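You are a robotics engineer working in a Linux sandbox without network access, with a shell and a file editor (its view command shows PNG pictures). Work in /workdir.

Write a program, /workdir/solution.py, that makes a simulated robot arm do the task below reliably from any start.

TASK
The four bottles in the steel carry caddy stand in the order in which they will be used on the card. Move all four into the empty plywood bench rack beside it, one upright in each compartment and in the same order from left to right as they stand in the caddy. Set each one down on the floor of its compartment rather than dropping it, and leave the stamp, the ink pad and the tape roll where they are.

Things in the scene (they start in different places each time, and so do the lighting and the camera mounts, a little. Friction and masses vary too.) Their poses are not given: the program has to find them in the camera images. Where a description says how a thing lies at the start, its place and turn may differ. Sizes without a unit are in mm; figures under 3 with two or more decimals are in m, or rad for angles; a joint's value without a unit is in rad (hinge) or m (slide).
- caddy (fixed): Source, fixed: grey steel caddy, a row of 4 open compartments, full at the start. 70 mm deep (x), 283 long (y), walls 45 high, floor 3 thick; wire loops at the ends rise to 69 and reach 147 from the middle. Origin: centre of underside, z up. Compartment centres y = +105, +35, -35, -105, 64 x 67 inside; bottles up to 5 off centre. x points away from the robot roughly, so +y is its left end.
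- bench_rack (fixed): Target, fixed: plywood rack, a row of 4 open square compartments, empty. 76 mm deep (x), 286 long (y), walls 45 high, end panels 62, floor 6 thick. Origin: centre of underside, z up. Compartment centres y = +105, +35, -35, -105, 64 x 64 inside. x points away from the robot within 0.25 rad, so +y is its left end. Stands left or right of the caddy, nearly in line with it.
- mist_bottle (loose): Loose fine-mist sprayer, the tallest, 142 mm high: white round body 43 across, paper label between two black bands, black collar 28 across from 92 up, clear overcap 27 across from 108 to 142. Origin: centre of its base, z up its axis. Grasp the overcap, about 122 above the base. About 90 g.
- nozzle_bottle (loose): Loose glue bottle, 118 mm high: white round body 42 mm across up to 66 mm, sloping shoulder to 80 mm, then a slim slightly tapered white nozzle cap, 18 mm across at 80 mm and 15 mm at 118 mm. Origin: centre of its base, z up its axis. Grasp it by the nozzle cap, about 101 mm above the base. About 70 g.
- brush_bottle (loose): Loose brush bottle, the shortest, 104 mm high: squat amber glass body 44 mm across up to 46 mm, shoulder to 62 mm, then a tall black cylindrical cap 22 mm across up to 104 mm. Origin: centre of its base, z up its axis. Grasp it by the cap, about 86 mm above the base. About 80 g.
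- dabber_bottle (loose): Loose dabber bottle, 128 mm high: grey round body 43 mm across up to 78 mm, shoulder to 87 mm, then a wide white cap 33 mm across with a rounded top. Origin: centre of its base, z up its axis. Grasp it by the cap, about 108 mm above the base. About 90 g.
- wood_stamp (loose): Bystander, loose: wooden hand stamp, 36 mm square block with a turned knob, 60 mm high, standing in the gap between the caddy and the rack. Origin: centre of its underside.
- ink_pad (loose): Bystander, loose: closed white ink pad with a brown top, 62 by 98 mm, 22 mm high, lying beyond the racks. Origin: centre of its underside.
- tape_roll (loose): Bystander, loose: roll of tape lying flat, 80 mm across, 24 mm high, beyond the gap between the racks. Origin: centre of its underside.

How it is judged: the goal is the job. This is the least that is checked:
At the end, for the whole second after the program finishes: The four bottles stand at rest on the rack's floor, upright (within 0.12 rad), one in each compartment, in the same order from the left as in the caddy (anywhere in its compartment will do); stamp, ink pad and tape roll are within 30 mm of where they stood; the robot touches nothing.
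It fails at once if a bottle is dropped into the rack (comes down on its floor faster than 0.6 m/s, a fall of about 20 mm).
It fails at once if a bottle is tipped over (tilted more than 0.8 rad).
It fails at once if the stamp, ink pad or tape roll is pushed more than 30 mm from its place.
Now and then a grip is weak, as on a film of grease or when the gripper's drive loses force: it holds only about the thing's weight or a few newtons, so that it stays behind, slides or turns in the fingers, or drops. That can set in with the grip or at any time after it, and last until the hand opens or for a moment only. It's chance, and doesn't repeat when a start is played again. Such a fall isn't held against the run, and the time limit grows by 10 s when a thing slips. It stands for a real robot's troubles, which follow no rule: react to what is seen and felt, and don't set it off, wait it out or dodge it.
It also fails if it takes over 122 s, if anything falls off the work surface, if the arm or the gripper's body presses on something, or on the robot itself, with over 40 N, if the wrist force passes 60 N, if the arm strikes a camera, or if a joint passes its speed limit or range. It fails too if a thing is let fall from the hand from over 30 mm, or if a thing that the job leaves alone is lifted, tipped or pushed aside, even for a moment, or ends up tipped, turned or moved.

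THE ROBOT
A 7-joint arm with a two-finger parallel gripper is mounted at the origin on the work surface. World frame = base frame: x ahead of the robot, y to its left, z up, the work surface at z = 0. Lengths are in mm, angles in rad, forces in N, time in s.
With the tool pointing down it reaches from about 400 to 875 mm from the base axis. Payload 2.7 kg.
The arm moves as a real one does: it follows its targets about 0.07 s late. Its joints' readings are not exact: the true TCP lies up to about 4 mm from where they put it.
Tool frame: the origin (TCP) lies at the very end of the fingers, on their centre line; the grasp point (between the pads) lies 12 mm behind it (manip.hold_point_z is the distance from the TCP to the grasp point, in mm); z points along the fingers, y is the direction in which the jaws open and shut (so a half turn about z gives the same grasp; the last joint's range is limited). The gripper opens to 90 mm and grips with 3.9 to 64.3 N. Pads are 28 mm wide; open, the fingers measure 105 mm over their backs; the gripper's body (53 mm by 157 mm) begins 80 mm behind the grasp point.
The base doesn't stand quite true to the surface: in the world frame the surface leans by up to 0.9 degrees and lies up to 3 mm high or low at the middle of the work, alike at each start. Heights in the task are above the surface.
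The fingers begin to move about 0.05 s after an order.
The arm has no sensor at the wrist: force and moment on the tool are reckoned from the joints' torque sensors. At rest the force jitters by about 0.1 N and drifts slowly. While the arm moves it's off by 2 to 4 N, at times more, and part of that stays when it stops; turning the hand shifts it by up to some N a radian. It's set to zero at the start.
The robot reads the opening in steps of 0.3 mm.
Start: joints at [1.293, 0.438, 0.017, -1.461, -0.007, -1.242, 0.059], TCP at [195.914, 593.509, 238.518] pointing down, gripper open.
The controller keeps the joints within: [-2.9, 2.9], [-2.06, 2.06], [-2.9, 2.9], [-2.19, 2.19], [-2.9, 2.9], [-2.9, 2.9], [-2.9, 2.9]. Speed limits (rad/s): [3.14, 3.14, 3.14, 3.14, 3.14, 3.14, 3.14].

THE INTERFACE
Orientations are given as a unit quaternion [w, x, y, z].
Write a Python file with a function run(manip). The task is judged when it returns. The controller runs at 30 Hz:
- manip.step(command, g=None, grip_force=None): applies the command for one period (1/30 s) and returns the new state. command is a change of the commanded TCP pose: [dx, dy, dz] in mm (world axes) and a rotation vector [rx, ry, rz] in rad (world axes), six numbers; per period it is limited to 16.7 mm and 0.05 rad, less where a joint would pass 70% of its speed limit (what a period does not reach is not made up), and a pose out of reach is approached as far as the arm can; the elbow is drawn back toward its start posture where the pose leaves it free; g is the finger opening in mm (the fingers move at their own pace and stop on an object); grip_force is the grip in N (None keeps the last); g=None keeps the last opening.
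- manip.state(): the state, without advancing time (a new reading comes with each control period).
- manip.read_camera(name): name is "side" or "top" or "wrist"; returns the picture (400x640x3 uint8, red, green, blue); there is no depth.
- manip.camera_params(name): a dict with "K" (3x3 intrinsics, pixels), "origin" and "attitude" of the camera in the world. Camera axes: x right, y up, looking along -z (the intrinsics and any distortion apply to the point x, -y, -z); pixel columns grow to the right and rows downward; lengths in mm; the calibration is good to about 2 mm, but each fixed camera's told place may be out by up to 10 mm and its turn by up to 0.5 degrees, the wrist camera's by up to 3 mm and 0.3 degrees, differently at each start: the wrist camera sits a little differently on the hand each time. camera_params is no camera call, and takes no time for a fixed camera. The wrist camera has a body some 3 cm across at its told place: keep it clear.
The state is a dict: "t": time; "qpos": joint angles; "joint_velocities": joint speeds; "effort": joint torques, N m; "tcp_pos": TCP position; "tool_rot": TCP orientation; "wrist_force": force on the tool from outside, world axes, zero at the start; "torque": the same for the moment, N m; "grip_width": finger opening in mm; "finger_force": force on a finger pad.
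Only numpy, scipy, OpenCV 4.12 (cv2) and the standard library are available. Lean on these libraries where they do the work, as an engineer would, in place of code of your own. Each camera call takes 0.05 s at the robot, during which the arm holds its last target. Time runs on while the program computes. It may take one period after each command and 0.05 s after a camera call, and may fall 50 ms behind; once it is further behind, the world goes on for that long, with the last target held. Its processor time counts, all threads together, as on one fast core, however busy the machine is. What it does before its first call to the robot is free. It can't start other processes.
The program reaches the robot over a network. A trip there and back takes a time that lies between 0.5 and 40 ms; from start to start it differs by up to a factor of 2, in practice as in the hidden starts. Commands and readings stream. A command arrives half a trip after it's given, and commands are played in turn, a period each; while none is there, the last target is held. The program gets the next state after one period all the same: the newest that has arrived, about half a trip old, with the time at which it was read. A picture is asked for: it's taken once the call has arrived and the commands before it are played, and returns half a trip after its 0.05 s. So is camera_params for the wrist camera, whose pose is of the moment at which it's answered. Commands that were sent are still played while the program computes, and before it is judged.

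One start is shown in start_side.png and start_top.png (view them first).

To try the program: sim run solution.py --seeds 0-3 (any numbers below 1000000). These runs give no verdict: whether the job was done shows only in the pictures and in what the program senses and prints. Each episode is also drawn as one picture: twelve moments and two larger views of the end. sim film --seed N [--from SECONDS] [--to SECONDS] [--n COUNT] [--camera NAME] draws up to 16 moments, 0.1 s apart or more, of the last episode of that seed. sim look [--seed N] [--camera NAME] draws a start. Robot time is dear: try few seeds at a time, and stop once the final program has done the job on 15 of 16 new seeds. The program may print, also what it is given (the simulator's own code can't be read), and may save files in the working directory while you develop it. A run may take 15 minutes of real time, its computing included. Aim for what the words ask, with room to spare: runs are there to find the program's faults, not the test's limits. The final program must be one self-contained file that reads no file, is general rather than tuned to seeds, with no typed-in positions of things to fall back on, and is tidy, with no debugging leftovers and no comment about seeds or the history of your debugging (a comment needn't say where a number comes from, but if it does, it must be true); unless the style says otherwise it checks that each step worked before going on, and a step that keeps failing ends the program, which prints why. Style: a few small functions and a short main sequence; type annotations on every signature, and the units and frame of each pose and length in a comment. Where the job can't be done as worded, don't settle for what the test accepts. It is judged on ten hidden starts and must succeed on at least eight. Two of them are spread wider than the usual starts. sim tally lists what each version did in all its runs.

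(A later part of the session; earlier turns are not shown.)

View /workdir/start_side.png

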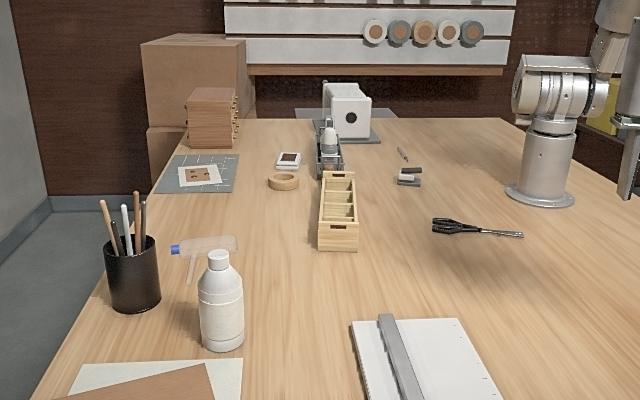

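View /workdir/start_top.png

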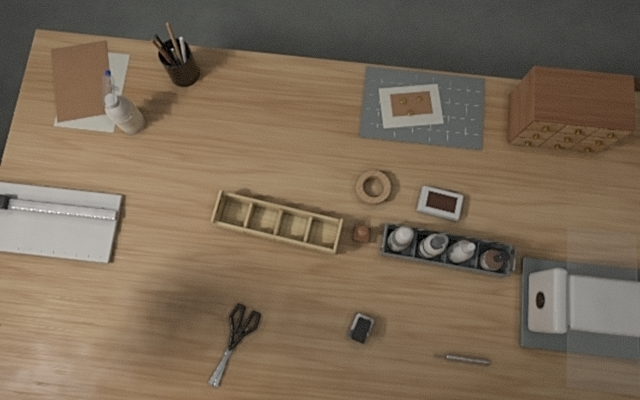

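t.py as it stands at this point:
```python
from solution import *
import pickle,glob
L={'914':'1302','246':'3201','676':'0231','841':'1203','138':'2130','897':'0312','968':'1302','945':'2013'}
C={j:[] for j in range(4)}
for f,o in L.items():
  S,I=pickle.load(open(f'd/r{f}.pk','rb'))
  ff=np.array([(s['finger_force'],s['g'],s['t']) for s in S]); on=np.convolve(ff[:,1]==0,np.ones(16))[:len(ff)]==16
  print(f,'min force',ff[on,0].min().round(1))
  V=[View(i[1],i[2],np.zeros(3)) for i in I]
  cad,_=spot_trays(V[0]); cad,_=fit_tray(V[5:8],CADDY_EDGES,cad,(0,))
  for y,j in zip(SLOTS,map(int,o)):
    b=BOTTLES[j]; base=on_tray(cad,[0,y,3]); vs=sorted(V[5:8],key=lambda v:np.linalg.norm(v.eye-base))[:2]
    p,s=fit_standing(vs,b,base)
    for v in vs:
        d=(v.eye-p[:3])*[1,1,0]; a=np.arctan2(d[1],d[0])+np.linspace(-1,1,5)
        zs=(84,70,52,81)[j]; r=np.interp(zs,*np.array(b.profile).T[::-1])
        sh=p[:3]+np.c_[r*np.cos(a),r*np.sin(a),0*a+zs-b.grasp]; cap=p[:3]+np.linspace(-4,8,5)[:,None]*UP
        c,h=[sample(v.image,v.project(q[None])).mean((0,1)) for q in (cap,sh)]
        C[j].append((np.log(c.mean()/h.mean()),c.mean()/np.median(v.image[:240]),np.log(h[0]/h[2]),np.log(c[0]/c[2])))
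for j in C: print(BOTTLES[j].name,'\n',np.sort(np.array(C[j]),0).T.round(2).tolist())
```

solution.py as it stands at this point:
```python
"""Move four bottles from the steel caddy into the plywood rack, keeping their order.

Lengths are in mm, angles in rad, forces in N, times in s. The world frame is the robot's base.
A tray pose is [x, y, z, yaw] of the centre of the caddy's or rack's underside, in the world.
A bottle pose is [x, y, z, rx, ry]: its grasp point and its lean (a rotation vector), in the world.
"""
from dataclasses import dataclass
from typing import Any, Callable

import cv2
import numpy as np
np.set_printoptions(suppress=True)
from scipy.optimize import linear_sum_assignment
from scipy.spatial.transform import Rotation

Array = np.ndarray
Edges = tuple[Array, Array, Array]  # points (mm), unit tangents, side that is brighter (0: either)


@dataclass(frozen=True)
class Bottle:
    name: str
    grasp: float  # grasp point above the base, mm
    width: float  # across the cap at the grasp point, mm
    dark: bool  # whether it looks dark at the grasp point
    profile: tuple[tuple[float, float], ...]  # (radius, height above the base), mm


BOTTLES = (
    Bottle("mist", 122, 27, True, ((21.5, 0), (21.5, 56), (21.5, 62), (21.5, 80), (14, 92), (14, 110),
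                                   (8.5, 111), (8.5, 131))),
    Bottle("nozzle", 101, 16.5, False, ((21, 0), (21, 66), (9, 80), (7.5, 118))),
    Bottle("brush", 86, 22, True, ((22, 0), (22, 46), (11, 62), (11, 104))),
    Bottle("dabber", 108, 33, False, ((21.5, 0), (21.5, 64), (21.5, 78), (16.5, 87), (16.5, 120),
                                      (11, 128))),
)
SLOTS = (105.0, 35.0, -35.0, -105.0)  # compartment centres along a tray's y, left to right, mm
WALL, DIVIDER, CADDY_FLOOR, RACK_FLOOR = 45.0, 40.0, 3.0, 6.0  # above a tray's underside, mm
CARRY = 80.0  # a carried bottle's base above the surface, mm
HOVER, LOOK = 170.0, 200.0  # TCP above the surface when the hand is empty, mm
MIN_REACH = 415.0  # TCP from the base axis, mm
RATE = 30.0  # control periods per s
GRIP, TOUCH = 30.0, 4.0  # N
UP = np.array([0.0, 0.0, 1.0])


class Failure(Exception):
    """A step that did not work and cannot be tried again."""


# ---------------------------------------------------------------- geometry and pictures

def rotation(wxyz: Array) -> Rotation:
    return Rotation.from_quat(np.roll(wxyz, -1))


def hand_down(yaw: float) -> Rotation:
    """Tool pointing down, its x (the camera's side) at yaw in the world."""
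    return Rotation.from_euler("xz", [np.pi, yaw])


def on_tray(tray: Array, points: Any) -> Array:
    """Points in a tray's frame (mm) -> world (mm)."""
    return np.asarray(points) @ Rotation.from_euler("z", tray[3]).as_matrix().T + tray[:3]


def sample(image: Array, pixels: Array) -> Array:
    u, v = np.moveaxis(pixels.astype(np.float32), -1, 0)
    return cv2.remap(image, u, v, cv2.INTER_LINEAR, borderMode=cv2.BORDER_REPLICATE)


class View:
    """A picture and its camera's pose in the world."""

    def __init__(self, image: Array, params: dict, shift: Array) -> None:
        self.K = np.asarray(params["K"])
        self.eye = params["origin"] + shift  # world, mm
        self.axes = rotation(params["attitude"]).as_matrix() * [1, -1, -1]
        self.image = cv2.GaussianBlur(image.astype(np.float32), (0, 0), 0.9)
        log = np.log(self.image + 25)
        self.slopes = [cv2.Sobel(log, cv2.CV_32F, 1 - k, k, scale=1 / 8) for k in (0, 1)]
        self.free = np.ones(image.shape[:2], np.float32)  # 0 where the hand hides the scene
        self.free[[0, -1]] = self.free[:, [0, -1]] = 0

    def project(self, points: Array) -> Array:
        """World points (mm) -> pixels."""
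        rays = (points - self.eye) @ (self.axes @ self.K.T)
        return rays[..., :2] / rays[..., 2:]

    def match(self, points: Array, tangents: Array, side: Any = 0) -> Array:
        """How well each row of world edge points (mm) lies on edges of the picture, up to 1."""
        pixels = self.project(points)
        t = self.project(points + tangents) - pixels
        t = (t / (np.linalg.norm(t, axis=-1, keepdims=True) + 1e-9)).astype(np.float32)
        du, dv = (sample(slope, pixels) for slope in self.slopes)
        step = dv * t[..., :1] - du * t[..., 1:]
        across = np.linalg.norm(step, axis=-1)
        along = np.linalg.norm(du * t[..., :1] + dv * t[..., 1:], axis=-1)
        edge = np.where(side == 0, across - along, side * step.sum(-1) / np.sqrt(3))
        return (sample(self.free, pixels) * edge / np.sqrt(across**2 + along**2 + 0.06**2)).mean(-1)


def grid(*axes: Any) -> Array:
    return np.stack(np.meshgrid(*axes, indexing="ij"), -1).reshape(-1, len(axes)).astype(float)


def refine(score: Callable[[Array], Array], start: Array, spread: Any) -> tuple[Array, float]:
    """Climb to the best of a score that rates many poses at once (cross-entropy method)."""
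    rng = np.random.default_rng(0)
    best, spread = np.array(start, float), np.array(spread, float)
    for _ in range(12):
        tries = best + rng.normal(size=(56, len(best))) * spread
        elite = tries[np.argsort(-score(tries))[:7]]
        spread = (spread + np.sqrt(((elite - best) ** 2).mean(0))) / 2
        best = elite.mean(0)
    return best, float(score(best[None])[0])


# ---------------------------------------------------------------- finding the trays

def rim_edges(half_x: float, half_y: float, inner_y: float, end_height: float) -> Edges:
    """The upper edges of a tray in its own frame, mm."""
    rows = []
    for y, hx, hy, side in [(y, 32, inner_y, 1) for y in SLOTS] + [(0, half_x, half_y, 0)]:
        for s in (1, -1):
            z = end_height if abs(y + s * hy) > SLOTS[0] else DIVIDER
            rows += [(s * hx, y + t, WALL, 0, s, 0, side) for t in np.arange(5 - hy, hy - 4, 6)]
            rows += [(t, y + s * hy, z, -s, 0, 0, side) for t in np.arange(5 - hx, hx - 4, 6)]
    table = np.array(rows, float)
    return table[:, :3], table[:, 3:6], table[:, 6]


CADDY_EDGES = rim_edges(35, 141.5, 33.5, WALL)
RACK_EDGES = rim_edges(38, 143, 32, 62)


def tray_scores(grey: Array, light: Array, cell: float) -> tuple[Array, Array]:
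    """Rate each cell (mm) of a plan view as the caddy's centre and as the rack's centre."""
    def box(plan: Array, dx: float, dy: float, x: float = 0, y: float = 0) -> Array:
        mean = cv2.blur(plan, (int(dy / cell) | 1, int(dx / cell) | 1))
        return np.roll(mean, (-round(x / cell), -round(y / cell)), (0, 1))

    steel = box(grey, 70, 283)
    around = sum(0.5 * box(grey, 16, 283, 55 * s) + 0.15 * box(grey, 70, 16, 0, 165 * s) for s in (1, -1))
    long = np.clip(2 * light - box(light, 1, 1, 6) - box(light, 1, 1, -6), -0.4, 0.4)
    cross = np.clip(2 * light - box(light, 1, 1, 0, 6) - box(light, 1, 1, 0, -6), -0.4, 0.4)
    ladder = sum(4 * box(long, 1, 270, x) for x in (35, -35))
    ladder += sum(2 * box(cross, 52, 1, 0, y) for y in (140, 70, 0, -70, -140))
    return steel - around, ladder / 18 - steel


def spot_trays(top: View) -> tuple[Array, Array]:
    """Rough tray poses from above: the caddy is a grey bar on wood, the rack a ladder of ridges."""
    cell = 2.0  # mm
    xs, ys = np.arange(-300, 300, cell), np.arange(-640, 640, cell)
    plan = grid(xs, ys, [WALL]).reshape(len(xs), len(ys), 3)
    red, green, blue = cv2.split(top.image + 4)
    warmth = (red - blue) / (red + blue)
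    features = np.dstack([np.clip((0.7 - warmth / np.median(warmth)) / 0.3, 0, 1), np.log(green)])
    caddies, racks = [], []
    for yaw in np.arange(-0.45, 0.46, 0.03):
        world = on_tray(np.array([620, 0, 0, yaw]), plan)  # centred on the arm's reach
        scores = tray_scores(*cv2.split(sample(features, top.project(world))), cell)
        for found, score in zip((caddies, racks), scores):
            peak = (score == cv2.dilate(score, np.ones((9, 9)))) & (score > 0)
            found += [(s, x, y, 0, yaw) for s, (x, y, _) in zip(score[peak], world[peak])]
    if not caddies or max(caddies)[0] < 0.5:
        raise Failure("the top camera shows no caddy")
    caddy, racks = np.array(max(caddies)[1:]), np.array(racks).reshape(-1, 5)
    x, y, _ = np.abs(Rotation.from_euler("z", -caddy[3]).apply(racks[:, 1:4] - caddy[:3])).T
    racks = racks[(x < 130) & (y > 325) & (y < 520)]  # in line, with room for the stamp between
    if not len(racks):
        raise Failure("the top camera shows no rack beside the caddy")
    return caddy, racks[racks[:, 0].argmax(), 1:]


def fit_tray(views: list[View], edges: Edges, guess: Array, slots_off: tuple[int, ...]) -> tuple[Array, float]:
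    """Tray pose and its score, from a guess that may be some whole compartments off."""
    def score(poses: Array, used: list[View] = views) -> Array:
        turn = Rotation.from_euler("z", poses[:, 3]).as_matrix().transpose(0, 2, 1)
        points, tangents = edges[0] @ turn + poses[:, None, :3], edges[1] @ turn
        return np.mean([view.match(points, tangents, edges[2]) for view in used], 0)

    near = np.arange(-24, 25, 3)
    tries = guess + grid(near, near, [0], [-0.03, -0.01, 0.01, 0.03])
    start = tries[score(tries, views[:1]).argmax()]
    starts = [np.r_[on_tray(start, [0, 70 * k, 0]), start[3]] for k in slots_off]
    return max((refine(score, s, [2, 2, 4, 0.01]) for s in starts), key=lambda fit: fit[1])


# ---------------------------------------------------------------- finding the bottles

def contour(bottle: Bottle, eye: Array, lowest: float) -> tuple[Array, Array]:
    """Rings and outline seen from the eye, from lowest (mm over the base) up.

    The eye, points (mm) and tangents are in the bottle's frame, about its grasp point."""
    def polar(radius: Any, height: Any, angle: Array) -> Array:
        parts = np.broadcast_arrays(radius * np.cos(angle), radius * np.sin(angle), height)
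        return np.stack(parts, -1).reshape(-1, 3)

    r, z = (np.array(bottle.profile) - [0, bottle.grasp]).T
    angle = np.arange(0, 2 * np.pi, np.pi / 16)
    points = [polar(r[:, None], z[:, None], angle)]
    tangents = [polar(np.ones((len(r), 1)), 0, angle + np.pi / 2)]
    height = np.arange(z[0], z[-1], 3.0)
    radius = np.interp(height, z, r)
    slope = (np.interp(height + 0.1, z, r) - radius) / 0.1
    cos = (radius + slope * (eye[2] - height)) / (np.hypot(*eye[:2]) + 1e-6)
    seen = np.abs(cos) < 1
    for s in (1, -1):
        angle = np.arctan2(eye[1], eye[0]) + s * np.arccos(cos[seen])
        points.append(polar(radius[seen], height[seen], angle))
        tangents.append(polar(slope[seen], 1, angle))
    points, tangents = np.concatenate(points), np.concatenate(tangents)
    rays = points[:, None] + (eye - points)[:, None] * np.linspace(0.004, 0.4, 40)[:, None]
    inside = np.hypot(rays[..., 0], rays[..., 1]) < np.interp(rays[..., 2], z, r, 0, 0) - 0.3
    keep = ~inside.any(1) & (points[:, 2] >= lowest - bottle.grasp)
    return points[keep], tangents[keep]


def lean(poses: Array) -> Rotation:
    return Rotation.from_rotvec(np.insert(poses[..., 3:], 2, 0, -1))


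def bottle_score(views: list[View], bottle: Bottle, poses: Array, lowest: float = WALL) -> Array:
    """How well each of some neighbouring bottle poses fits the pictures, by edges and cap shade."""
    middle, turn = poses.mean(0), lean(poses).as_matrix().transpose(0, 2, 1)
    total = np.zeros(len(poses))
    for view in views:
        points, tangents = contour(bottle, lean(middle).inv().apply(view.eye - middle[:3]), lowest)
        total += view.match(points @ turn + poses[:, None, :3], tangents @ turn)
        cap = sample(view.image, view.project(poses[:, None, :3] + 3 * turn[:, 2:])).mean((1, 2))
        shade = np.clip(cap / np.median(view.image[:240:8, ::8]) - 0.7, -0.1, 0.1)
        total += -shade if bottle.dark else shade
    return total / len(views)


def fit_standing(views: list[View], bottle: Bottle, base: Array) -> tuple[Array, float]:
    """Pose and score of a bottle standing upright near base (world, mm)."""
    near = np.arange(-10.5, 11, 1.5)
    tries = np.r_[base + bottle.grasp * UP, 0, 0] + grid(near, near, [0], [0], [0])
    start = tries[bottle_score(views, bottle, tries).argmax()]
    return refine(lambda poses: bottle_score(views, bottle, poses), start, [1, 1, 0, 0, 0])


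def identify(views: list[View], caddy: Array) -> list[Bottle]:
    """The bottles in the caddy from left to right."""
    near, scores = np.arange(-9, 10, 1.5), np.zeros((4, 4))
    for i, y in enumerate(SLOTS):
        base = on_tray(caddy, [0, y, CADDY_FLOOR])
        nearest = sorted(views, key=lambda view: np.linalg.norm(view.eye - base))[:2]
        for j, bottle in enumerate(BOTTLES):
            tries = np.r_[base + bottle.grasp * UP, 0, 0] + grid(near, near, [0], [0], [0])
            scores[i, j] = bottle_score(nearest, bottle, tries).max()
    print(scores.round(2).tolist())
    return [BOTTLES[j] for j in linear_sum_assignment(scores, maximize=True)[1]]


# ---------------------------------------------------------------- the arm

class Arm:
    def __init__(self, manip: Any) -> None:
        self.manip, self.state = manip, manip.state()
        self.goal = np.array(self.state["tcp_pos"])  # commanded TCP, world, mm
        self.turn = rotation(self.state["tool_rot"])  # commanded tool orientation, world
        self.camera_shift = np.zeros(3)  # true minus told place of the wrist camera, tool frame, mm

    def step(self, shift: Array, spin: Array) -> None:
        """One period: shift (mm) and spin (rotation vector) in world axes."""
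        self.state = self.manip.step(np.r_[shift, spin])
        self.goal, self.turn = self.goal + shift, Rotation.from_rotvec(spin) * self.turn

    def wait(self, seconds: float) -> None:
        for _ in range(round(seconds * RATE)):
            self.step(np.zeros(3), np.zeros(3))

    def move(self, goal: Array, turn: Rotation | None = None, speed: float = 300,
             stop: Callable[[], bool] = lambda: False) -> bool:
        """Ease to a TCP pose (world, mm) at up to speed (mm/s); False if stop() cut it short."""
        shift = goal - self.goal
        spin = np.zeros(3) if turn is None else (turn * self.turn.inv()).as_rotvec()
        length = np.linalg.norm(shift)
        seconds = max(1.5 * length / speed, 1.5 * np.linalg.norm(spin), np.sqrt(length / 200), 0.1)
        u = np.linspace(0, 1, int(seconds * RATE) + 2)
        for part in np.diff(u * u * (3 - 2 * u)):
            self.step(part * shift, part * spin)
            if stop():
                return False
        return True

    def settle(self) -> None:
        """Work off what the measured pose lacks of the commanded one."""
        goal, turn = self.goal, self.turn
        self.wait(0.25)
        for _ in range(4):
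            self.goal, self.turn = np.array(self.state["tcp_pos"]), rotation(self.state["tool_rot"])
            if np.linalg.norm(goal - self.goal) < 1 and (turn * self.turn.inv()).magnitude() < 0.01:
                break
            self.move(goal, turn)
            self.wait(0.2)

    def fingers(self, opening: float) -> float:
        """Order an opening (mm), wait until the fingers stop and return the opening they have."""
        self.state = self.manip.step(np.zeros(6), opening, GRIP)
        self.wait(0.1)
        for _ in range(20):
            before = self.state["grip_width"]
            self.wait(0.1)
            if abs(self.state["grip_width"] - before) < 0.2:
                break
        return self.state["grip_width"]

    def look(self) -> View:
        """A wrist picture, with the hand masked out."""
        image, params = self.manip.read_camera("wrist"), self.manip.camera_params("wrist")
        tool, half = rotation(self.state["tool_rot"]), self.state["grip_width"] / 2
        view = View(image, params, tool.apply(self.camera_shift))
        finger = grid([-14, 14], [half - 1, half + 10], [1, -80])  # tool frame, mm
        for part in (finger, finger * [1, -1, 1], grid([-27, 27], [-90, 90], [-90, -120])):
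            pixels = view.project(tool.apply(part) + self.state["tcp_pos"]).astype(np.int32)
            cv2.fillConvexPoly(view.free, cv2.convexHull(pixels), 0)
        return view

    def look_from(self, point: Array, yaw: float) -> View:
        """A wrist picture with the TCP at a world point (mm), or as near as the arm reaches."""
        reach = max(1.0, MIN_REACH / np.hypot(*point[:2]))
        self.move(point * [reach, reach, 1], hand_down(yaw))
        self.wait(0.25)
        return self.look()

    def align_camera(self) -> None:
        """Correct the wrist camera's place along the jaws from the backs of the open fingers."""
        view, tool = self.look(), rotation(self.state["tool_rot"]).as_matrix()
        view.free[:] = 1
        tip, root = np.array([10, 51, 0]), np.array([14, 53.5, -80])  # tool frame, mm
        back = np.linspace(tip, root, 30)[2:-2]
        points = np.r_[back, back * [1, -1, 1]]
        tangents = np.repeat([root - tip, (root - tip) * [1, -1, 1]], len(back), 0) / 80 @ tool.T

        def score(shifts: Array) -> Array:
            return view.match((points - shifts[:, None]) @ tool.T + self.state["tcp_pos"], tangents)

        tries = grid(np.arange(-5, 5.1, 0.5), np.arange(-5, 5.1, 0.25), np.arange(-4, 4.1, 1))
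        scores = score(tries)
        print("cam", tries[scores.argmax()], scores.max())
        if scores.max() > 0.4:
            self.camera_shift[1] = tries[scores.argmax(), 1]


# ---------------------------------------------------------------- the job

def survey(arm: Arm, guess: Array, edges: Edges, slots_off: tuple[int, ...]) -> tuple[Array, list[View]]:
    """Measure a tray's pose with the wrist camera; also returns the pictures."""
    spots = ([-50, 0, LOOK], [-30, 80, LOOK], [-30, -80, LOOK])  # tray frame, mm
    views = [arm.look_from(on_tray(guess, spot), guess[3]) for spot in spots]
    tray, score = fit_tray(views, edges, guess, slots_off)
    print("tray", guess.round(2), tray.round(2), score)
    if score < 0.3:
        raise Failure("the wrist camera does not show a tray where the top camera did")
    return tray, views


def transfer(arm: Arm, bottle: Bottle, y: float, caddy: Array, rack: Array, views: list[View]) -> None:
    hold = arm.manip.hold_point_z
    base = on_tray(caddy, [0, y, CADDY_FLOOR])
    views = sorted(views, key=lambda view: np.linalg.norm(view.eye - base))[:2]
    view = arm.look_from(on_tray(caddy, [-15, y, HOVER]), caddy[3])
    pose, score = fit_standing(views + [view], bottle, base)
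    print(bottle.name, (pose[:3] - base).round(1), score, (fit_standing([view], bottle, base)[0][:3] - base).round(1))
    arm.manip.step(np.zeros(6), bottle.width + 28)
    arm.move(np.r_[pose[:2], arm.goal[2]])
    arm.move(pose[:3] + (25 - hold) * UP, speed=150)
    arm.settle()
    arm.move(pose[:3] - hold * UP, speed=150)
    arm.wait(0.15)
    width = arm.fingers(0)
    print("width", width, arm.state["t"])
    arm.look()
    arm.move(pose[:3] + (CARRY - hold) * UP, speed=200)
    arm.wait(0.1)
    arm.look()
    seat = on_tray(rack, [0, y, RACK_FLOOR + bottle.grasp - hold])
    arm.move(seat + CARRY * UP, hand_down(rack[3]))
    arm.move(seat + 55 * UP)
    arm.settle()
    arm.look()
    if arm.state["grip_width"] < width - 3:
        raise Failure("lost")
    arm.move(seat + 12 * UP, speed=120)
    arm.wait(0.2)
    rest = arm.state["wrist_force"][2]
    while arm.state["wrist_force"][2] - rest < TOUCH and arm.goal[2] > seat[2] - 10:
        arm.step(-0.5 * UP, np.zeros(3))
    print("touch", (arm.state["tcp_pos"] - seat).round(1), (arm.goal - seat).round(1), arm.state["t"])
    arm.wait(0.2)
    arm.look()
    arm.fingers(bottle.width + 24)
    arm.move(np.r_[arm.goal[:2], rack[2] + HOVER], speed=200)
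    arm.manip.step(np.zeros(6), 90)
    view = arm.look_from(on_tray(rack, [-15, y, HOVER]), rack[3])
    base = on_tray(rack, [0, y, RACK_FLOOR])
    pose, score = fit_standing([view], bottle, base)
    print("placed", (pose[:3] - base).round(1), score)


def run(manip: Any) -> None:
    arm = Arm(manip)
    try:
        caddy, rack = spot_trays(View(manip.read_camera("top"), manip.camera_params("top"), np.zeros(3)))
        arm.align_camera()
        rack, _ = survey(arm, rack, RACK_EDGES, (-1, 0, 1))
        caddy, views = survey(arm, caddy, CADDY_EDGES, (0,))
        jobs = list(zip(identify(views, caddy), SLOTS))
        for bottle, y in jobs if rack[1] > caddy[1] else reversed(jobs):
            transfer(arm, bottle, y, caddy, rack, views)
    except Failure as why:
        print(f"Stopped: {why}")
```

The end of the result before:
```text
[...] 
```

```bash
cd /workdir; python3 - <<'E'
s=open('solution.py').read()
s=s.replace("np.set_printoptions(suppress=True)\n","")
a=s.index("@dataclass(frozen=True)"); b=s.index("class Failure")
s=s[:a]+'''@dataclass(frozen=True)
class Bottle:
    name: str
    grasp: float  # grasp point above the base, mm
    width: float  # across the cap at the grasp point, mm
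    shoulder: float  # middle of the shoulder above the base, mm
    shade: int  # -1 if the cap looks darker than the shoulder, +1 if lighter
    radii: tuple[float, ...]  # of the opaque body's corners and printed rings, mm ...
    heights: tuple[float, ...]  # ... at these heights above the base, mm


BOTTLES = (
    Bottle("mist", 122, 27, 84, -1, (21.5, 21.5, 21.5, 21.5, 14, 14, 8.5, 8.5),
           (0, 56, 62, 80, 92, 110, 111, 131)),
    Bottle("nozzle", 101, 16.5, 70, 1, (21, 21, 9, 7.5), (0, 66, 80, 118)),
    Bottle("brush", 86, 22, 52, -1, (22, 22, 11, 11), (0, 46, 62, 104)),
    Bottle("dabber", 108, 33, 81, 1, (21.5, 21.5, 21.5, 16.5, 16.5, 11), (0, 64, 78, 87, 120, 128)),
)
SLOTS = (105.0, 35.0, -35.0, -105.0)  # compartment centres along a tray's y, left to right, mm
WALL, DIVIDER, CADDY_FLOOR, RACK_FLOOR = 45.0, 40.0, 3.0, 6.0  # above a tray's underside, mm
CARRY, CARRY_HIGH = 85.0, 160.0  # lift of a bottle that clears the trays, or other bottles too, mm
HOVER, LOOK = 170.0, 200.0  # the empty hand's TCP above the surface, mm
MIN_REACH = 415.0  # TCP from the base axis, mm
RATE = 30.0  # control periods per s
GRIP, LIGHT_GRIP = 30.0, 3.9  # N
TOUCH, BUMP = 4.0, 10.0  # rise of the upward force that ends a slow and a fast descent, N
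SEEN = 0.42  # least score of a bottle that is really there
LEANING = 0.2  # rad
ATTEMPTS = 5
UP, ZERO = np.array([0.0, 0.0, 1.0]), np.zeros(3)


'''+s[b:]
a=s.index("def contour(")
s=s[:a]+'''def polar(radius: Any, height: Any, angle: Array) -> Array:
    """Cylinder coordinates (mm, mm, rad) -> a list of x, y, z (mm)."""
    parts = np.broadcast_arrays(radius * np.cos(angle), radius * np.sin(angle), height)
    return np.stack(parts, -1).reshape(-1, 3)


def contour(bottle: Bottle, eye: Array) -> tuple[Array, Array]:
    """Points and tangents of the rings and outline that the eye sees above a tray's wall.

    The eye and the points are in the bottle's frame, about its grasp point, in mm."""
    r, z = np.array(bottle.radii), np.array(bottle.heights) - bottle.grasp
    angle = np.arange(0, 2 * np.pi, np.pi / 16)
    points = [polar(r[:, None], z[:, None], angle)]
    tangents = [polar(np.ones((len(r), 1)), 0, angle + np.pi / 2)]
    height = np.arange(z[0], z[-1], 3.0)
    radius = np.interp(height, z, r)
    slope = (np.interp(height + 0.1, z, r) - radius) / 0.1
    cos = (radius + slope * (eye[2] - height)) / (np.hypot(*eye[:2]) + 1e-6)
    grazed = np.abs(cos) < 1
    for s in (1, -1):
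        angle = np.arctan2(eye[1], eye[0]) + s * np.arccos(cos[grazed])
        points.append(polar(radius[grazed], height[grazed], angle))
        tangents.append(polar(slope[grazed], 1, angle))
    points, tangents = np.concatenate(points), np.concatenate(tangents)
    rays = points[:, None] + (eye - points)[:, None] * np.linspace(0.004, 0.4, 40)[:, None]
    inside = np.hypot(rays[..., 0], rays[..., 1]) < np.interp(rays[..., 2], z, r, 0, 0) - 0.3
    keep = ~inside.any(1) & (points[:, 2] >= WALL - bottle.grasp)
    return points[keep], tangents[keep]


def lean(poses: Array) -> Rotation:
    return Rotation.from_rotvec(np.insert(poses[..., 3:], 2, 0, -1))


def base_of(bottle: Bottle, pose: Array) -> Array:
    """Centre of the bottle's base, world, mm."""
    return pose[:3] - lean(pose).apply(bottle.grasp * UP)


def bottle_score(views: list[View], bottle: Bottle, poses: Array, colour: bool = True) -> Array:
    """How well each of some neighbouring bottle poses fits the pictures, by edges and colour."""
    middle, turn = poses.mean(0), lean(poses).as_matrix().transpose(0, 2, 1)
    total = np.zeros(len(poses))
    for view in views:
        eye = lean(middle).inv().apply(view.eye - middle[:3])
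        points, tangents = contour(bottle, eye)
        total += view.match(points @ turn + poses[:, None, :3], tangents @ turn)
        if colour:
            arc = polar(np.interp(bottle.shoulder, bottle.heights, bottle.radii),
                        bottle.shoulder - bottle.grasp, np.arctan2(eye[1], eye[0]) + np.linspace(-1, 1, 5))
            cap, shoulder = (np.log(sample(view.image, view.project(p @ turn + poses[:, None, :3])).mean(1) + 1)
                             for p in (np.outer([-4, 0, 4, 8], UP), arc))
            total += bottle.shade * np.clip(((cap - shoulder).mean(1) - 0.08) / 2, -0.1, 0.1)
            total -= np.clip(cap[:, 0] - cap[:, 2] - 0.25, 0, 0.2)  # no cap is as warm as wood
    return total / len(views)


def scan(views: list[View], bottle: Bottle, pose: Array, reach: float, pitch: float) -> tuple[float, Array]:
    """Best score and pose on a level grid about a bottle pose; reach and pitch in mm."""
    near = np.arange(-reach, reach + 0.1, pitch)
    tries = pose + grid(near, near, [0], [0], [0])
    scores = bottle_score(views, bottle, tries)
    return float(scores.max()), tries[scores.argmax()]


def standing(bottle: Bottle, base: Array) -> Array:
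    """Pose of the bottle upright on base (world, mm)."""
    return np.r_[base + bottle.grasp * UP, 0, 0]


def identify(views: list[View], bases: Array) -> list[Bottle]:
    """The bottles that stand at the bases (world, mm), each kind once."""
    scores = []
    for base in bases:
        nearest = sorted(views, key=lambda view: np.linalg.norm(view.eye - base))[:2]
        scores.append([scan(nearest, bottle, standing(bottle, base), 9, 1.5)[0] for bottle in BOTTLES])
    print("#id", np.round(scores, 2).tolist())
    return [BOTTLES[j] for j in linear_sum_assignment(np.array(scores), maximize=True)[1]]


class Scene:
    """The trays and where each bottle is believed to be."""

    def __init__(self, caddy: Array, rack: Array, caddy_views: list[View]) -> None:
        sources = on_tray(caddy, grid([0], SLOTS, [CADDY_FLOOR]))
        targets = on_tray(rack, grid([0], SLOTS, [RACK_FLOOR]))
        self.caddy, self.rack = caddy, rack
        self.seats = np.r_[sources, targets]  # centres of the compartments' floors, world, mm
        bottles = identify(caddy_views, sources)
        self.place = dict(zip(bottles, sources))  # base, world, mm
        self.target = dict(zip(bottles, targets))  # base, world, mm
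        # Nearest the rack first: then no bottle stands in the way of the next.
        self.order = bottles if rack[1] > caddy[1] else bottles[::-1]

    def ground(self, point: Array) -> Array:
        """The spot of a compartment's floor or of the surface under a point; world, mm."""
        seat = nearest(self.seats, point)
        on_floor = np.hypot(*(seat - point)[:2]) < 30
        return np.r_[point[:2], seat[2] if on_floor else (self.caddy[2] + self.rack[2]) / 2]

    def room(self, bottle: Bottle, points: Array) -> float:
        """Least level distance (mm) from the world points (mm) to another bottle's axis."""
        return min(np.linalg.norm((points - base)[..., :2], axis=-1).min()
                   for other, base in self.place.items() if other != bottle)

    def free_seats(self, bottle: Bottle) -> Array:
        return np.array([seat for seat in self.seats if self.room(bottle, seat) > 35])

    def yaw(self, point: Array) -> float:
        """Yaw of the tray nearer to a world point (mm)."""
        return nearest(np.array([self.caddy, self.rack]), point)[3]


def search(views: list[View], scene: Scene, bottle: Bottle) -> tuple[Array, float]:
    """Pose and score of a bottle that fell near its place: upright, or leaning in a compartment."""
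    place = scene.place[bottle]
    tiles = place + grid(np.arange(-100, 101, 50), np.arange(-150, 151, 50), [0])
    upright = [scan(views, bottle, standing(bottle, scene.ground(tile)), 25, 2.5) for tile in tiles]
    leaning = []
    for seat in scene.free_seats(bottle):
        if np.linalg.norm(seat - place) < 150:
            for tilt, angle in grid([0.35, 0.5, 0.65], np.arange(12) * np.pi / 6):
                pose = np.r_[seat, -tilt * np.sin(angle), tilt * np.cos(angle)]
                pose[:3] += lean(pose).apply(bottle.grasp * UP) + polar(-12, 22 * np.sin(tilt), angle)[0]
                leaning.append(scan(views, bottle, pose, 12, 3))
    fits = []
    for found, spread in ((upright, [1.5, 1.5, 2, 0, 0]), (leaning, [3, 3, 4, 0.08, 0.08])):
        found = [(score, pose) for score, pose in found if scene.room(bottle, pose[:3]) > 28]
        for _, pose in sorted(found, key=lambda fit: -fit[0])[:6]:
            fits.append(refine(lambda poses: bottle_score(views, bottle, poses), pose, spread))
    print("#search", [(p.round(2).tolist(), round(s, 2)) for p, s in sorted(fits, key=lambda f: -f[1])[:4]])
    return max(fits, key=lambda fit: fit[1])


# ---------------------------------------------------------------- the arm

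class Arm:
    def __init__(self, manip: Any) -> None:
        self.manip, self.state = manip, manip.state()
        self.hold = float(manip.hold_point_z)  # grasp point behind the TCP, mm
        self.goal = np.array(self.state["tcp_pos"])  # commanded TCP, world, mm
        self.turn = rotation(self.state["tool_rot"])  # commanded tool orientation, world
        self.camera_shift = np.zeros(3)  # true minus told place of the wrist camera, tool frame, mm

    def step(self, shift: Array, spin: Array = ZERO) -> None:
        """One period: shift (mm) and spin (rotation vector) in world axes."""
        self.state = self.manip.step(np.r_[shift, spin])
        self.goal, self.turn = self.goal + shift, Rotation.from_rotvec(spin) * self.turn

    def wait(self, seconds: float) -> None:
        for _ in range(round(seconds * RATE)):
            self.step(ZERO)

    def move(self, goal: Array, turn: Rotation | None = None, speed: float = 300,
             stop: Callable[[], bool] = lambda: False) -> bool:
        """Ease to a TCP pose (world, mm) at up to speed (mm/s); False if stop() cut it short."""
        shift = goal - self.goal
        spin = ZERO if turn is None else (turn * self.turn.inv()).as_rotvec()
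        length = np.linalg.norm(shift)
        seconds = max(1.5 * length / speed, 1.5 * np.linalg.norm(spin), np.sqrt(length / 150), 0.1)
        u = np.linspace(0, 1, int(seconds * RATE) + 2)
        for part in np.diff(u * u * (3 - 2 * u)):
            self.step(part * shift, part * spin)
            if stop():
                return False
        return True

    def reach(self, goal: Array, turn: Rotation | None = None) -> None:
        """Move to a TCP pose (world, mm) and make up for commands that the arm fell short of."""
        turn = self.turn if turn is None else turn
        for _ in range(3):
            self.move(goal, turn)
            self.wait(0.25)
            at, facing = np.array(self.state["tcp_pos"]), rotation(self.state["tool_rot"])
            if np.linalg.norm(goal - at) < 3 and (turn * facing.inv()).magnitude() < 0.02:
                return
            print("#resync", (goal - at).round(1))
            self.goal, self.turn = at, facing
        if np.linalg.norm(goal - at) > 6:
            raise Failure(f"the arm does not get to {goal.round()}")

    def rise(self, height: float) -> None:
        """Straight up, until the TCP is at least at a world height (mm)."""
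        if self.goal[2] < height - 1:
            self.move(np.r_[self.goal[:2], height], speed=200)

    def pushed(self, limit: float) -> Callable[[], bool]:
        """A test of whether the upward force on the tool has since risen by limit (N)."""
        rest = self.state["wrist_force"][2]
        return lambda: self.state["wrist_force"][2] - rest > limit

    def fingers(self, opening: float, force: float = GRIP, wait: bool = True) -> None:
        """Order an opening (mm) and a grip (N), and wait until the fingers stop."""
        self.state = self.manip.step(np.zeros(6), opening, force)
        for i in range(20 if wait else 0):
            before = self.state["grip_width"]
            self.wait(0.1)
            if i > 0 and abs(self.state["grip_width"] - before) < 0.2:
                break

    def holds(self, bottle: Bottle) -> bool:
        return abs(self.state["grip_width"] - bottle.width) < 3

    def holds_firmly(self, bottle: Bottle) -> bool:
        return self.holds(bottle) and self.state["finger_force"] > GRIP / 2

    def look(self) -> View:
        """A wrist picture, with the hand masked out."""
        image, params = self.manip.read_camera("wrist"), self.manip.camera_params("wrist")
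        tool, half = rotation(self.state["tool_rot"]), self.state["grip_width"] / 2
        view = View(image, params, tool.apply(self.camera_shift))
        finger = grid([-14, 14], [half - 1, half + 10], [1, -80])  # tool frame, mm
        for part in (finger, finger * [1, -1, 1], grid([-27, 27], [-90, 90], [-90, -120])):
            pixels = view.project(tool.apply(part) + self.state["tcp_pos"]).astype(np.int32)
            cv2.fillConvexPoly(view.free, cv2.convexHull(pixels), 0)
        return view

    def look_around(self, centre: Array, yaw: float, spots: list[list[float]]) -> list[View]:
        """Wrist pictures with the TCP at spots (mm) in a frame at centre (world, mm), turned by yaw."""
        points = on_tray(np.r_[centre, yaw], spots)
        points[:, :2] *= np.maximum(1, MIN_REACH / np.hypot(points[:, :1], points[:, 1:2]))
        self.rise(min(points[0, 2], centre[2] + HOVER))
        self.fingers(90, wait=False)
        views = []
        for point in points:
            self.reach(point, hand_down(yaw))
            views.append(self.look())
        return views

    def align_camera(self) -> None:
        """Correct the wrist camera's place along the jaws from the backs of the open fingers."""
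        view, tool = self.look(), rotation(self.state["tool_rot"]).as_matrix()
        view.free[:] = 1
        tip, root = np.array([10, 51, 0]), np.array([14, 53.5, -80])  # tool frame, mm
        back = np.linspace(tip, root, 30)[2:-2]
        points = np.r_[back, back * [1, -1, 1]]
        tangents = np.repeat([root - tip, (root - tip) * [1, -1, 1]], len(back), 0) / 80 @ tool.T
        shifts = grid(np.arange(-5, 5.1, 0.5), np.arange(-5, 5.1, 0.25), np.arange(-4, 4.1, 1))
        scores = view.match((points - shifts[:, None]) @ tool.T + self.state["tcp_pos"], tangents)
        print("#cam", shifts[scores.argmax()], scores.max().round(2))
        if scores.max() > 0.4:
            self.camera_shift[1] = shifts[scores.argmax(), 1]


# ---------------------------------------------------------------- handling one bottle

def locate(arm: Arm, scene: Scene, bottle: Bottle) -> Array:
    """Bottle pose from the wrist camera: at its place, or else wherever it fell nearby."""
    place = scene.place[bottle]
    views = arm.look_around(place, scene.yaw(place), [[-55, -20, HOVER], [-10, 20, HOVER]])
    start = scan(views, bottle, standing(bottle, place), 10.5, 1.5)[1]
    pose, score = refine(lambda poses: bottle_score(views, bottle, poses), start, [1, 1, 0, 0, 0])
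    print("#loc", bottle.name, (pose[:2] - place[:2]).round(1), round(score, 2), round(arm.state["t"], 1))
    if score < SEEN:
        views = arm.look_around(place, scene.yaw(place), [[-20, 50, LOOK + 40], [-50, -50, LOOK + 40]])
        pose, score = search(views, scene, bottle)
        if score < SEEN:
            raise Failure(f"the {bottle.name} bottle is not seen standing or leaning; it may have fallen over")
    scene.place[bottle] = scene.ground(base_of(bottle, pose))
    return pose


def grip(arm: Arm, bottle: Bottle, pose: Array, yaw: float, force: float) -> bool:
    """Close the fingers with force (N) on the cap of a bottle at pose; True if it is between them."""
    tcp = pose[:3] - arm.hold * UP  # world, mm
    arm.fingers(bottle.width + 28, wait=False)
    arm.move(np.r_[tcp[:2], arm.goal[2]], hand_down(yaw))
    arm.reach(tcp + 36 * UP)
    if not arm.move(tcp, speed=80, stop=arm.pushed(BUMP)):
        return False
    arm.wait(0.15)
    arm.fingers(0, force)
    return arm.holds(bottle)


def straighten(arm: Arm, bottle: Bottle, pose: Array) -> None:
    """Draw a leaning bottle's cap over its base, letting it swivel in a light grip."""
    base = base_of(bottle, pose)  # world, mm
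    x, y, _ = pose[:3] - base
    if grip(arm, bottle, pose, (np.arctan2(y, x) + np.pi / 2) % np.pi - np.pi / 2, LIGHT_GRIP):
        rest = arm.state["wrist_force"]
        arm.move(np.r_[base[:2], arm.goal[2] + 3], speed=40,
                 stop=lambda: np.linalg.norm(arm.state["wrist_force"] - rest) > BUMP)


def in_hand(arm: Arm, bottle: Bottle, forward: Any, slides: Any, swings: Any) -> tuple[Array, Array]:
    """The best-fitting [forward, slide, swing] of a held bottle, and its base from the TCP (world axes, mm).

    It sits forward (mm) toward the camera, has slid down (mm) and has swung (rad) between the pads."""
    view, tool = arm.look(), rotation(arm.state["tool_rot"])
    ahead, jaws, _ = tool.as_matrix().T
    pads = arm.state["tcp_pos"] + arm.hold * UP  # world, mm
    fits = []
    for swing in swings:
        tries = grid(forward, slides, [swing])
        axis = Rotation.from_rotvec(swing * jaws).apply(UP)
        poses = np.c_[pads + tries[:, :1] * ahead - tries[:, 1:2] * axis, tries[:, 2:] * jaws[:2]]
        fits += zip(bottle_score([view], bottle, poses, colour=False), tries, poses)
    score, fit, pose = max(fits, key=lambda fit: fit[0])
    print("#hand", fit.round(2), round(score, 2), round(arm.state["finger_force"]))
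    return fit, base_of(bottle, pose) - arm.state["tcp_pos"]


def slipped(arm: Arm, bottle: Bottle, forward: float) -> Array:
    """How far the base (world axes, mm) has moved in the hand since it was gripped, forward mm off centre."""
    (_, slide, swing), base = in_hand(arm, bottle, [forward], np.arange(-2, 31), np.linspace(-0.3, 0.3, 21))
    gripped = rotation(arm.state["tool_rot"]).apply([forward, 0, bottle.grasp - arm.hold])
    return base - gripped if slide > 4 or abs(swing) > 0.05 else ZERO


def set_down(arm: Arm, bottle: Bottle, seat: Array, yaw: float, forward: float) -> bool:
    """Lower the held bottle onto seat (world, mm) until it is felt to stand; False if it is lost."""
    tcp = seat + (bottle.grasp - arm.hold) * UP  # with the bottle standing as gripped, world, mm
    above = np.r_[tcp[:2], max(arm.goal[2], tcp[2] + 25)]
    for _ in range(3):
        arm.reach(above, hand_down(yaw))
        if not arm.holds(bottle):
            return False
        aim = tcp - slipped(arm, bottle, forward) * [0.8, 0.8, 1]  # centres the body within the walls
        arm.move(np.r_[aim[:2], arm.goal[2]])
        bumped = arm.pushed(BUMP)
        if arm.move(aim + 12 * UP, speed=100, stop=lambda: bumped() or not arm.holds(bottle)):
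            arm.wait(0.2)
            touched = arm.pushed(TOUCH)
            while not (touched() or bumped()) and arm.holds(bottle) and arm.goal[2] > tcp[2] - 10:
                arm.step(-0.5 * UP)
        print("#touch", (arm.state["tcp_pos"] - aim).round(1), round(arm.state["t"], 1))
        if not arm.holds(bottle):
            return False
        if arm.state["tcp_pos"][2] < aim[2] + 12:
            arm.wait(0.1)
            return True
        arm.rise(above[2])
    raise Failure(f"the {bottle.name} bottle keeps meeting something above the floor")


def carry(arm: Arm, scene: Scene, bottle: Bottle) -> None:
    """Take the gripped bottle to its compartment or, if the grip gives, to the nearest safe seat."""
    def failing() -> bool:
        return not arm.holds_firmly(bottle)

    start, seat, turn = scene.place[bottle], scene.target[bottle], arm.turn
    (forward, _, _), _ = in_hand(arm, bottle, np.arange(-7, 7.1, 0.5), [0], [0])
    lift = CARRY if scene.room(bottle, np.linspace(start, seat, 50)) > 50 else CARRY_HIGH  # mm
    top = (bottle.grasp - arm.hold + lift) * UP  # TCP over a seat, world axes, mm
    lifted = arm.move(start + top, speed=150, stop=failing)
    arm.wait(0.15)
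    if not lifted or failing() or slipped(arm, bottle, forward).any():
        seat = start
    elif not arm.move(seat + top, hand_down(scene.yaw(seat)), stop=failing):
        seat = nearest(np.r_[scene.free_seats(bottle), [start]], arm.goal)
    if arm.holds(bottle) and set_down(arm, bottle, seat, scene.yaw(seat), forward):
        scene.place[bottle] = seat
    else:
        print(f"The {bottle.name} bottle slipped from the fingers.")
        scene.place[bottle] = scene.ground(arm.state["tcp_pos"])


def deliver(arm: Arm, scene: Scene, bottle: Bottle) -> int:
    """Handle the bottle until it is seen upright in its compartment; returns the number of grips."""
    for grips in range(ATTEMPTS + 1):
        pose = locate(arm, scene, bottle)
        upright = np.hypot(*pose[3:]) < LEANING
        if upright and np.hypot(*(pose[:2] - scene.target[bottle][:2])) < 20:
            return grips
        if grips == ATTEMPTS:
            break
        if not upright:
            straighten(arm, bottle, pose)
        elif grip(arm, bottle, pose, scene.yaw(pose), GRIP) and arm.holds_firmly(bottle):
            carry(arm, scene, bottle)
        arm.fingers(bottle.width + 24)
    raise Failure(f"the {bottle.name} bottle is not in its compartment after {ATTEMPTS} grips")


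# ---------------------------------------------------------------- the job

def survey(arm: Arm, guess: Array, edges: Edges) -> tuple[Array, list[View]]:
    """A tray's pose from the wrist camera, and the pictures."""
    views = arm.look_around(guess[:3], guess[3], [[-30, 80, LOOK], [-50, 0, LOOK], [-30, -80, LOOK]])
    tray, score = fit_tray(views, edges, guess)
    print("#tray", (tray - guess).round(2), tray.round(2), round(score, 2))
    if score < 0.35:
        raise Failure("the wrist camera does not show a tray where the top camera did")
    return tray, views


def run(manip: Any) -> None:
    arm = Arm(manip)
    try:
        caddy, rack = spot_trays(View(manip.read_camera("top"), manip.camera_params("top"), ZERO))
        arm.align_camera()
        rack, _ = survey(arm, rack, RACK_EDGES)
        caddy, views = survey(arm, caddy, CADDY_EDGES)
        scene = Scene(caddy, rack, views)
        grips = [deliver(arm, scene, bottle) for bottle in scene.order]
        if max(grips) > 1:  # a falling bottle may have knocked those placed before it
            for bottle in scene.order[:-1]:
                deliver(arm, scene, bottle)
        print("Done, from the left:", ", ".join(bottle.name for bottle in scene.target))
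    except Failure as why:
        print(f"Stopped: {why}")
'''
s=s.replace('''def fit_tray(views: list[View], edges: Edges, guess: Array, slots_off: tuple[int, ...]) -> tuple[Array, float]:
    """Tray pose and its score, from a guess that may be some whole compartments off."""''','''def fit_tray(views: list[View], edges: Edges, guess: Array) -> tuple[Array, float]:
    """Tray pose and its score, from a guess that may be a whole compartment off."""''')
s=s.replace("score(tries, views[:1])","score(tries, views[1:2])").replace("for k in slots_off]","for k in (-1, 0, 1)]")
s=s.replace('''def refine(''','''def nearest(places: Array, point: Array) -> Array:
    """The row of places whose x, y lie nearest to the point's (world, mm)."""
    return places[np.linalg.norm(places[:, :2] - point[:2], axis=1).argmin()]


def refine(''',1)
s=s.replace("nearest = sorted(views","close = sorted(views").replace("scan(nearest,","scan(close,").replace("seat, turn = scene.place[bottle], scene.target[bottle], arm.turn","seat = scene.place[bottle], scene.target[bottle]")
open('solution.py','w').write(s)
E
cat > t.py <<'E'
from solution import *
import pickle,glob,time
np.set_printoptions(suppress=True)
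class M:
    hold_point_z=11.5
    def __init__(s,i): s.i=i
    def state(s): return s.i[3]
    def read_camera(s,n): return s.i[1]
    def camera_params(s,n): return s.i[2]
for f in ['914','246','676','841','138','897','968','945']:
  S,I=pickle.load(open(f'd/r{f}.pk','rb')); a0=Arm(M(I[1])); a0.align_camera()
  def A(k): a=Arm(M(I[k])); a.camera_shift=a0.camera_shift; return a
  cad,rack=spot_trays(View(I[0][1],I[0][2],ZERO)); V=[A(k).look() for k in (6,5,7)]
  cad,_=fit_tray(V,CADDY_EDGES,cad); rack,_=fit_tray([A(k).look() for k in (3,2,4)],RACK_EDGES,rack)
  sc=Scene(cad,rack,V); o=[]
  import io,contextlib
  for n,b in enumerate(sc.order):
    k=8+6*n
    if k+5>=len(I): break
    buf=io.StringIO()
    with contextlib.redirect_stdout(buf):
        fw=in_hand(A(k+1),b,np.arange(-7,7.1,.5),[0],[0])[0][0]; t=time.process_time(); slipped(A(k+2),b,fw); t=time.process_time()-t; slipped(A(k+3),b,fw)
    v=[A(k+5).look()]; emp=[scan(v,b,standing(b,s),10.5,1.5)[0] for s in sc.free_seats(b) if 20<np.linalg.norm(s-sc.target[b])<80]
    print(b.name,buf.getvalue().replace('\n',' '),'placed %.2f'%scan(v,b,standing(b,sc.target[b]),10.5,1.5)[0],np.round(emp,2),round(t,2)); sc.place[b]=sc.target[b]
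E
python3 t.py
```

```text
#cam [-3.   0.5  3. ] 0.84
#id [[0.22, 0.56, 0.21, 0.4], [0.23, 0.33, 0.2, 0.64], [0.65, 0.25, 0.44, 0.4], [0.38, 0.23, 0.58, 0.29]]
nozzle #hand [1. 0. 0.] 0.25 30 #hand [1.   2.   0.09] 0.25 30 #hand [1.   2.   0.09] 0.24 30  placed 0.57 [0.01] 0.03
dabber #hand [2.5 0.  0. ] 0.3 30 #hand [ 2.5 30.   0. ] 0.32 30 #hand [ 2.5  29.   -0.15] 0.31 30  placed 0.48 [-0.] 0.04
mist #hand [-0.5  0.   0. ] 0.45 30 #hand [-0.5   0.   -0.03] 0.43 30 #hand [-0.5   0.   -0.03] 0.42 30  placed 0.59 [0.05] 0.04
brush #hand [-1.  0.  0.] 0.17 30 #hand [-1.   30.   -0.21] 0.23 30 #hand [-1.   29.   -0.21] 0.23 30  placed 0.51 [] 0.03
#cam [-1.5  -1.75 -2.  ] 0.72
#id [[0.22, 0.33, 0.13, 0.61], [0.38, 0.24, 0.59, 0.14], [0.68, 0.22, 0.55, 0.35], [0.26, 0.62, 0.24, 0.42]]
nozzle #hand [0.5 0.  0. ] 0.26 30 #hand [0.5  0.   0.09] 0.27 30 #hand [0.5  1.   0.09] 0.29 30  placed 0.56 [-0.07] 0.03
mist #hand [-1.5  0.   0. ] 0.47 30 #hand [-1.5  -2.   -0.03] 0.38 30 #hand [-1.5   1.    0.03] 0.41 30  placed 0.68 [-0.01] 0.04
brush #hand [2. 0. 0.] 0.15 30 #hand [ 2.   29.   -0.03] 0.23 30 #hand [ 2.   19.   -0.12] 0.19 30  placed 0.63 [0.03] 0.03
dabber #hand [3. 0. 0.] 0.28 30 #hand [ 3.   24.   -0.12] 0.38 30 #hand [ 3.   30.   -0.12] 0.37 30  placed 0.63 [] 0.04
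#cam [-4.5 -1.5 -3. ] 0.75
#id [[0.65, 0.24, 0.45, 0.42], [0.42, 0.27, 0.64, 0.19], [0.24, 0.31, 0.14, 0.55], [0.2, 0.49, 0.19, 0.38]]
mist #hand [1. 0. 0.] 0.45 30 #hand [ 1. -1.  0.] 0.39 30 #hand [1. 0. 0.] 0.41 30  placed 0.64 [0.02] 0.05
brush #hand [-0.5  0.   0. ] 0.2 30 #hand [-0.5  -2.    0.03] 0.21 30 #hand [-0.5  -1.    0.03] 0.18 30  placed 0.62 [0.08] 0.03
dabber #hand [3. 0. 0.] 0.27 30 #hand [ 3. 30.  0.] 0.36 30 #hand [ 3.   30.   -0.24] 0.36 30  placed 0.55 [-0.06] 0.04
nozzle #hand [-0.5  0.   0. ] 0.22 30 #hand [-0.5   1.    0.06] 0.2 30 #hand [-0.5   0.    0.09] 0.19 30  placed 0.54 [] 0.03
#cam [-2.5  1.  -3. ] 0.71
#id [[0.24, 0.63, 0.24, 0.41], [0.34, 0.21, 0.63, 0.19], [0.63, 0.25, 0.49, 0.43], [0.3, 0.36, 0.18, 0.53]]
dabber #hand [5.5 0.  0. ] 0.26 30 #hand [ 5.5  26.   -0.27] 0.32 30 #hand [ 5.5   6.   -0.15] 0.26 30  placed 0.52 [0.] 0.04
mist #hand [6. 0. 0.] 0.26 30 #hand [ 6. -2.  0.] 0.29 30 #hand [ 6.   -2.    0.03] 0.29 30  placed 0.65 [-0.02] 0.04
brush #hand [5.5 0.  0. ] 0.06 30 #hand [ 5.5 23.   0.3] 0.16 30 #hand [5.5  0.   0.18] 0.14 30  placed 0.56 [0.11] 0.03
nozzle #hand [5.5 0.  0. ] 0.14 29 #hand [ 5.5 29.   0. ] 0.16 29 #hand [ 5.5 28.   0.3] 0.12 30  placed 0.43 [] 0.03
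#cam [-3.5  -2.25  3.  ] 0.82
#id [[0.37, 0.23, 0.51, 0.24], [0.26, 0.54, 0.2, 0.45], [0.25, 0.34, 0.16, 0.63], [0.64, 0.23, 0.44, 0.4]]
mist #hand [-0.5  0.   0. ] 0.48 30 #hand [-0.5  -1.   -0.03] 0.45 30 #hand [-0.5  0.   0. ] 0.44 30  placed 0.65 [0.02] 0.04
dabber #hand [2. 0. 0.] 0.3 30 #hand [ 2.   29.    0.06] 0.34 30 #hand [ 2.   30.    0.06] 0.31 30  placed 0.56 [0.02] 0.03
nozzle #hand [0.5 0.  0. ] 0.19 30 #hand [0.5  3.   0.15] 0.26 30 #hand [0.5  3.   0.18] 0.24 30  placed 0.50 [-0.06] 0.03
brush #hand [-1.5  0.   0. ] 0.18 30 #hand [-1.5   7.    0.21] 0.2 30 #hand [-1.5   8.    0.21] 0.2 30  placed 0.58 [] 0.03
#cam [-3.5  -0.75 -1.  ] 0.81
#id [[0.61, 0.2, 0.47, 0.34], [0.34, 0.38, 0.23, 0.68], [0.28, 0.56, 0.31, 0.38], [0.42, 0.23, 0.52, 0.23]]
mist #hand [1. 0. 0.] 0.46 30 #hand [ 1.   -1.   -0.03] 0.44 30 #hand [ 1. -1.  0.] 0.43 30  placed 0.64 [0.06] 0.05
dabber #hand [2.5 0.  0. ] 0.32 30 #hand [ 2.5  30.   -0.15] 0.39 30 #hand [ 2.5  30.   -0.15] 0.4 30  placed 0.63 [0.07] 0.04
nozzle #hand [1. 0. 0.] 0.24 30 #hand [1.   1.   0.12] 0.18 30 #hand [1.   0.   0.03] 0.22 30  placed 0.44 [0.16] 0.03
brush #hand [-0.5  0.   0. ] 0.16 30 #hand [-0.5  30.   -0.21] 0.18 30 #hand [-0.5  27.   -0.09] 0.17 30  placed 0.55 [] 0.03
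#cam [-3.   -0.25  0.  ] 0.76
#id [[0.24, 0.59, 0.26, 0.35], [0.24, 0.3, 0.15, 0.62], [0.62, 0.26, 0.47, 0.44], [0.42, 0.26, 0.57, 0.25]]
nozzle #hand [2. 0. 0.] 0.23 30 #hand [ 2.   -1.    0.09] 0.25 30 #hand [2.   0.   0.09] 0.26 30  placed 0.59 [0.05] 0.03
dabber #hand [3. 0. 0.] 0.31 30 #hand [ 3.   25.    0.03] 0.35 30 #hand [ 3.   30.   -0.15] 0.35 30  placed 0.53 [0.08] 0.04
#cam [-0.5  0.  -3. ] 0.65
#id [[0.23, 0.16, 0.34, 0.16], [0.64, 0.19, 0.43, 0.39], [0.26, 0.44, 0.32, 0.32], [0.23, 0.29, 0.23, 0.54]]
dabber #hand [6.5 0.  0. ] 0.23 30 #hand [ 6.5  30.   -0.06] 0.3 30 #hand [ 6.5  30.   -0.06] 0.26 30  placed 0.54 [0.04] 0.04
nozzle #hand [1.5 0.  0. ] 0.13 30 #hand [ 1.5  30.    0.09] 0.19 30 #hand [ 1.5  -1.    0.18] 0.16 30  placed 0.38 [0.1] 0.03
mist #hand [-1.5  0.   0. ] 0.29 30 #hand [-1.5  20.   -0.06] 0.27 30 #hand [-1.5  18.    0.06] 0.3 30  placed 0.62 [-0.03] 0.04
brush #hand [4. 0. 0.] 0.06 30 #hand [ 4.  25.   0.3] 0.17 30 #hand [ 4.   29.    0.09] 0.14 30  placed 0.58 [] 0.03
```

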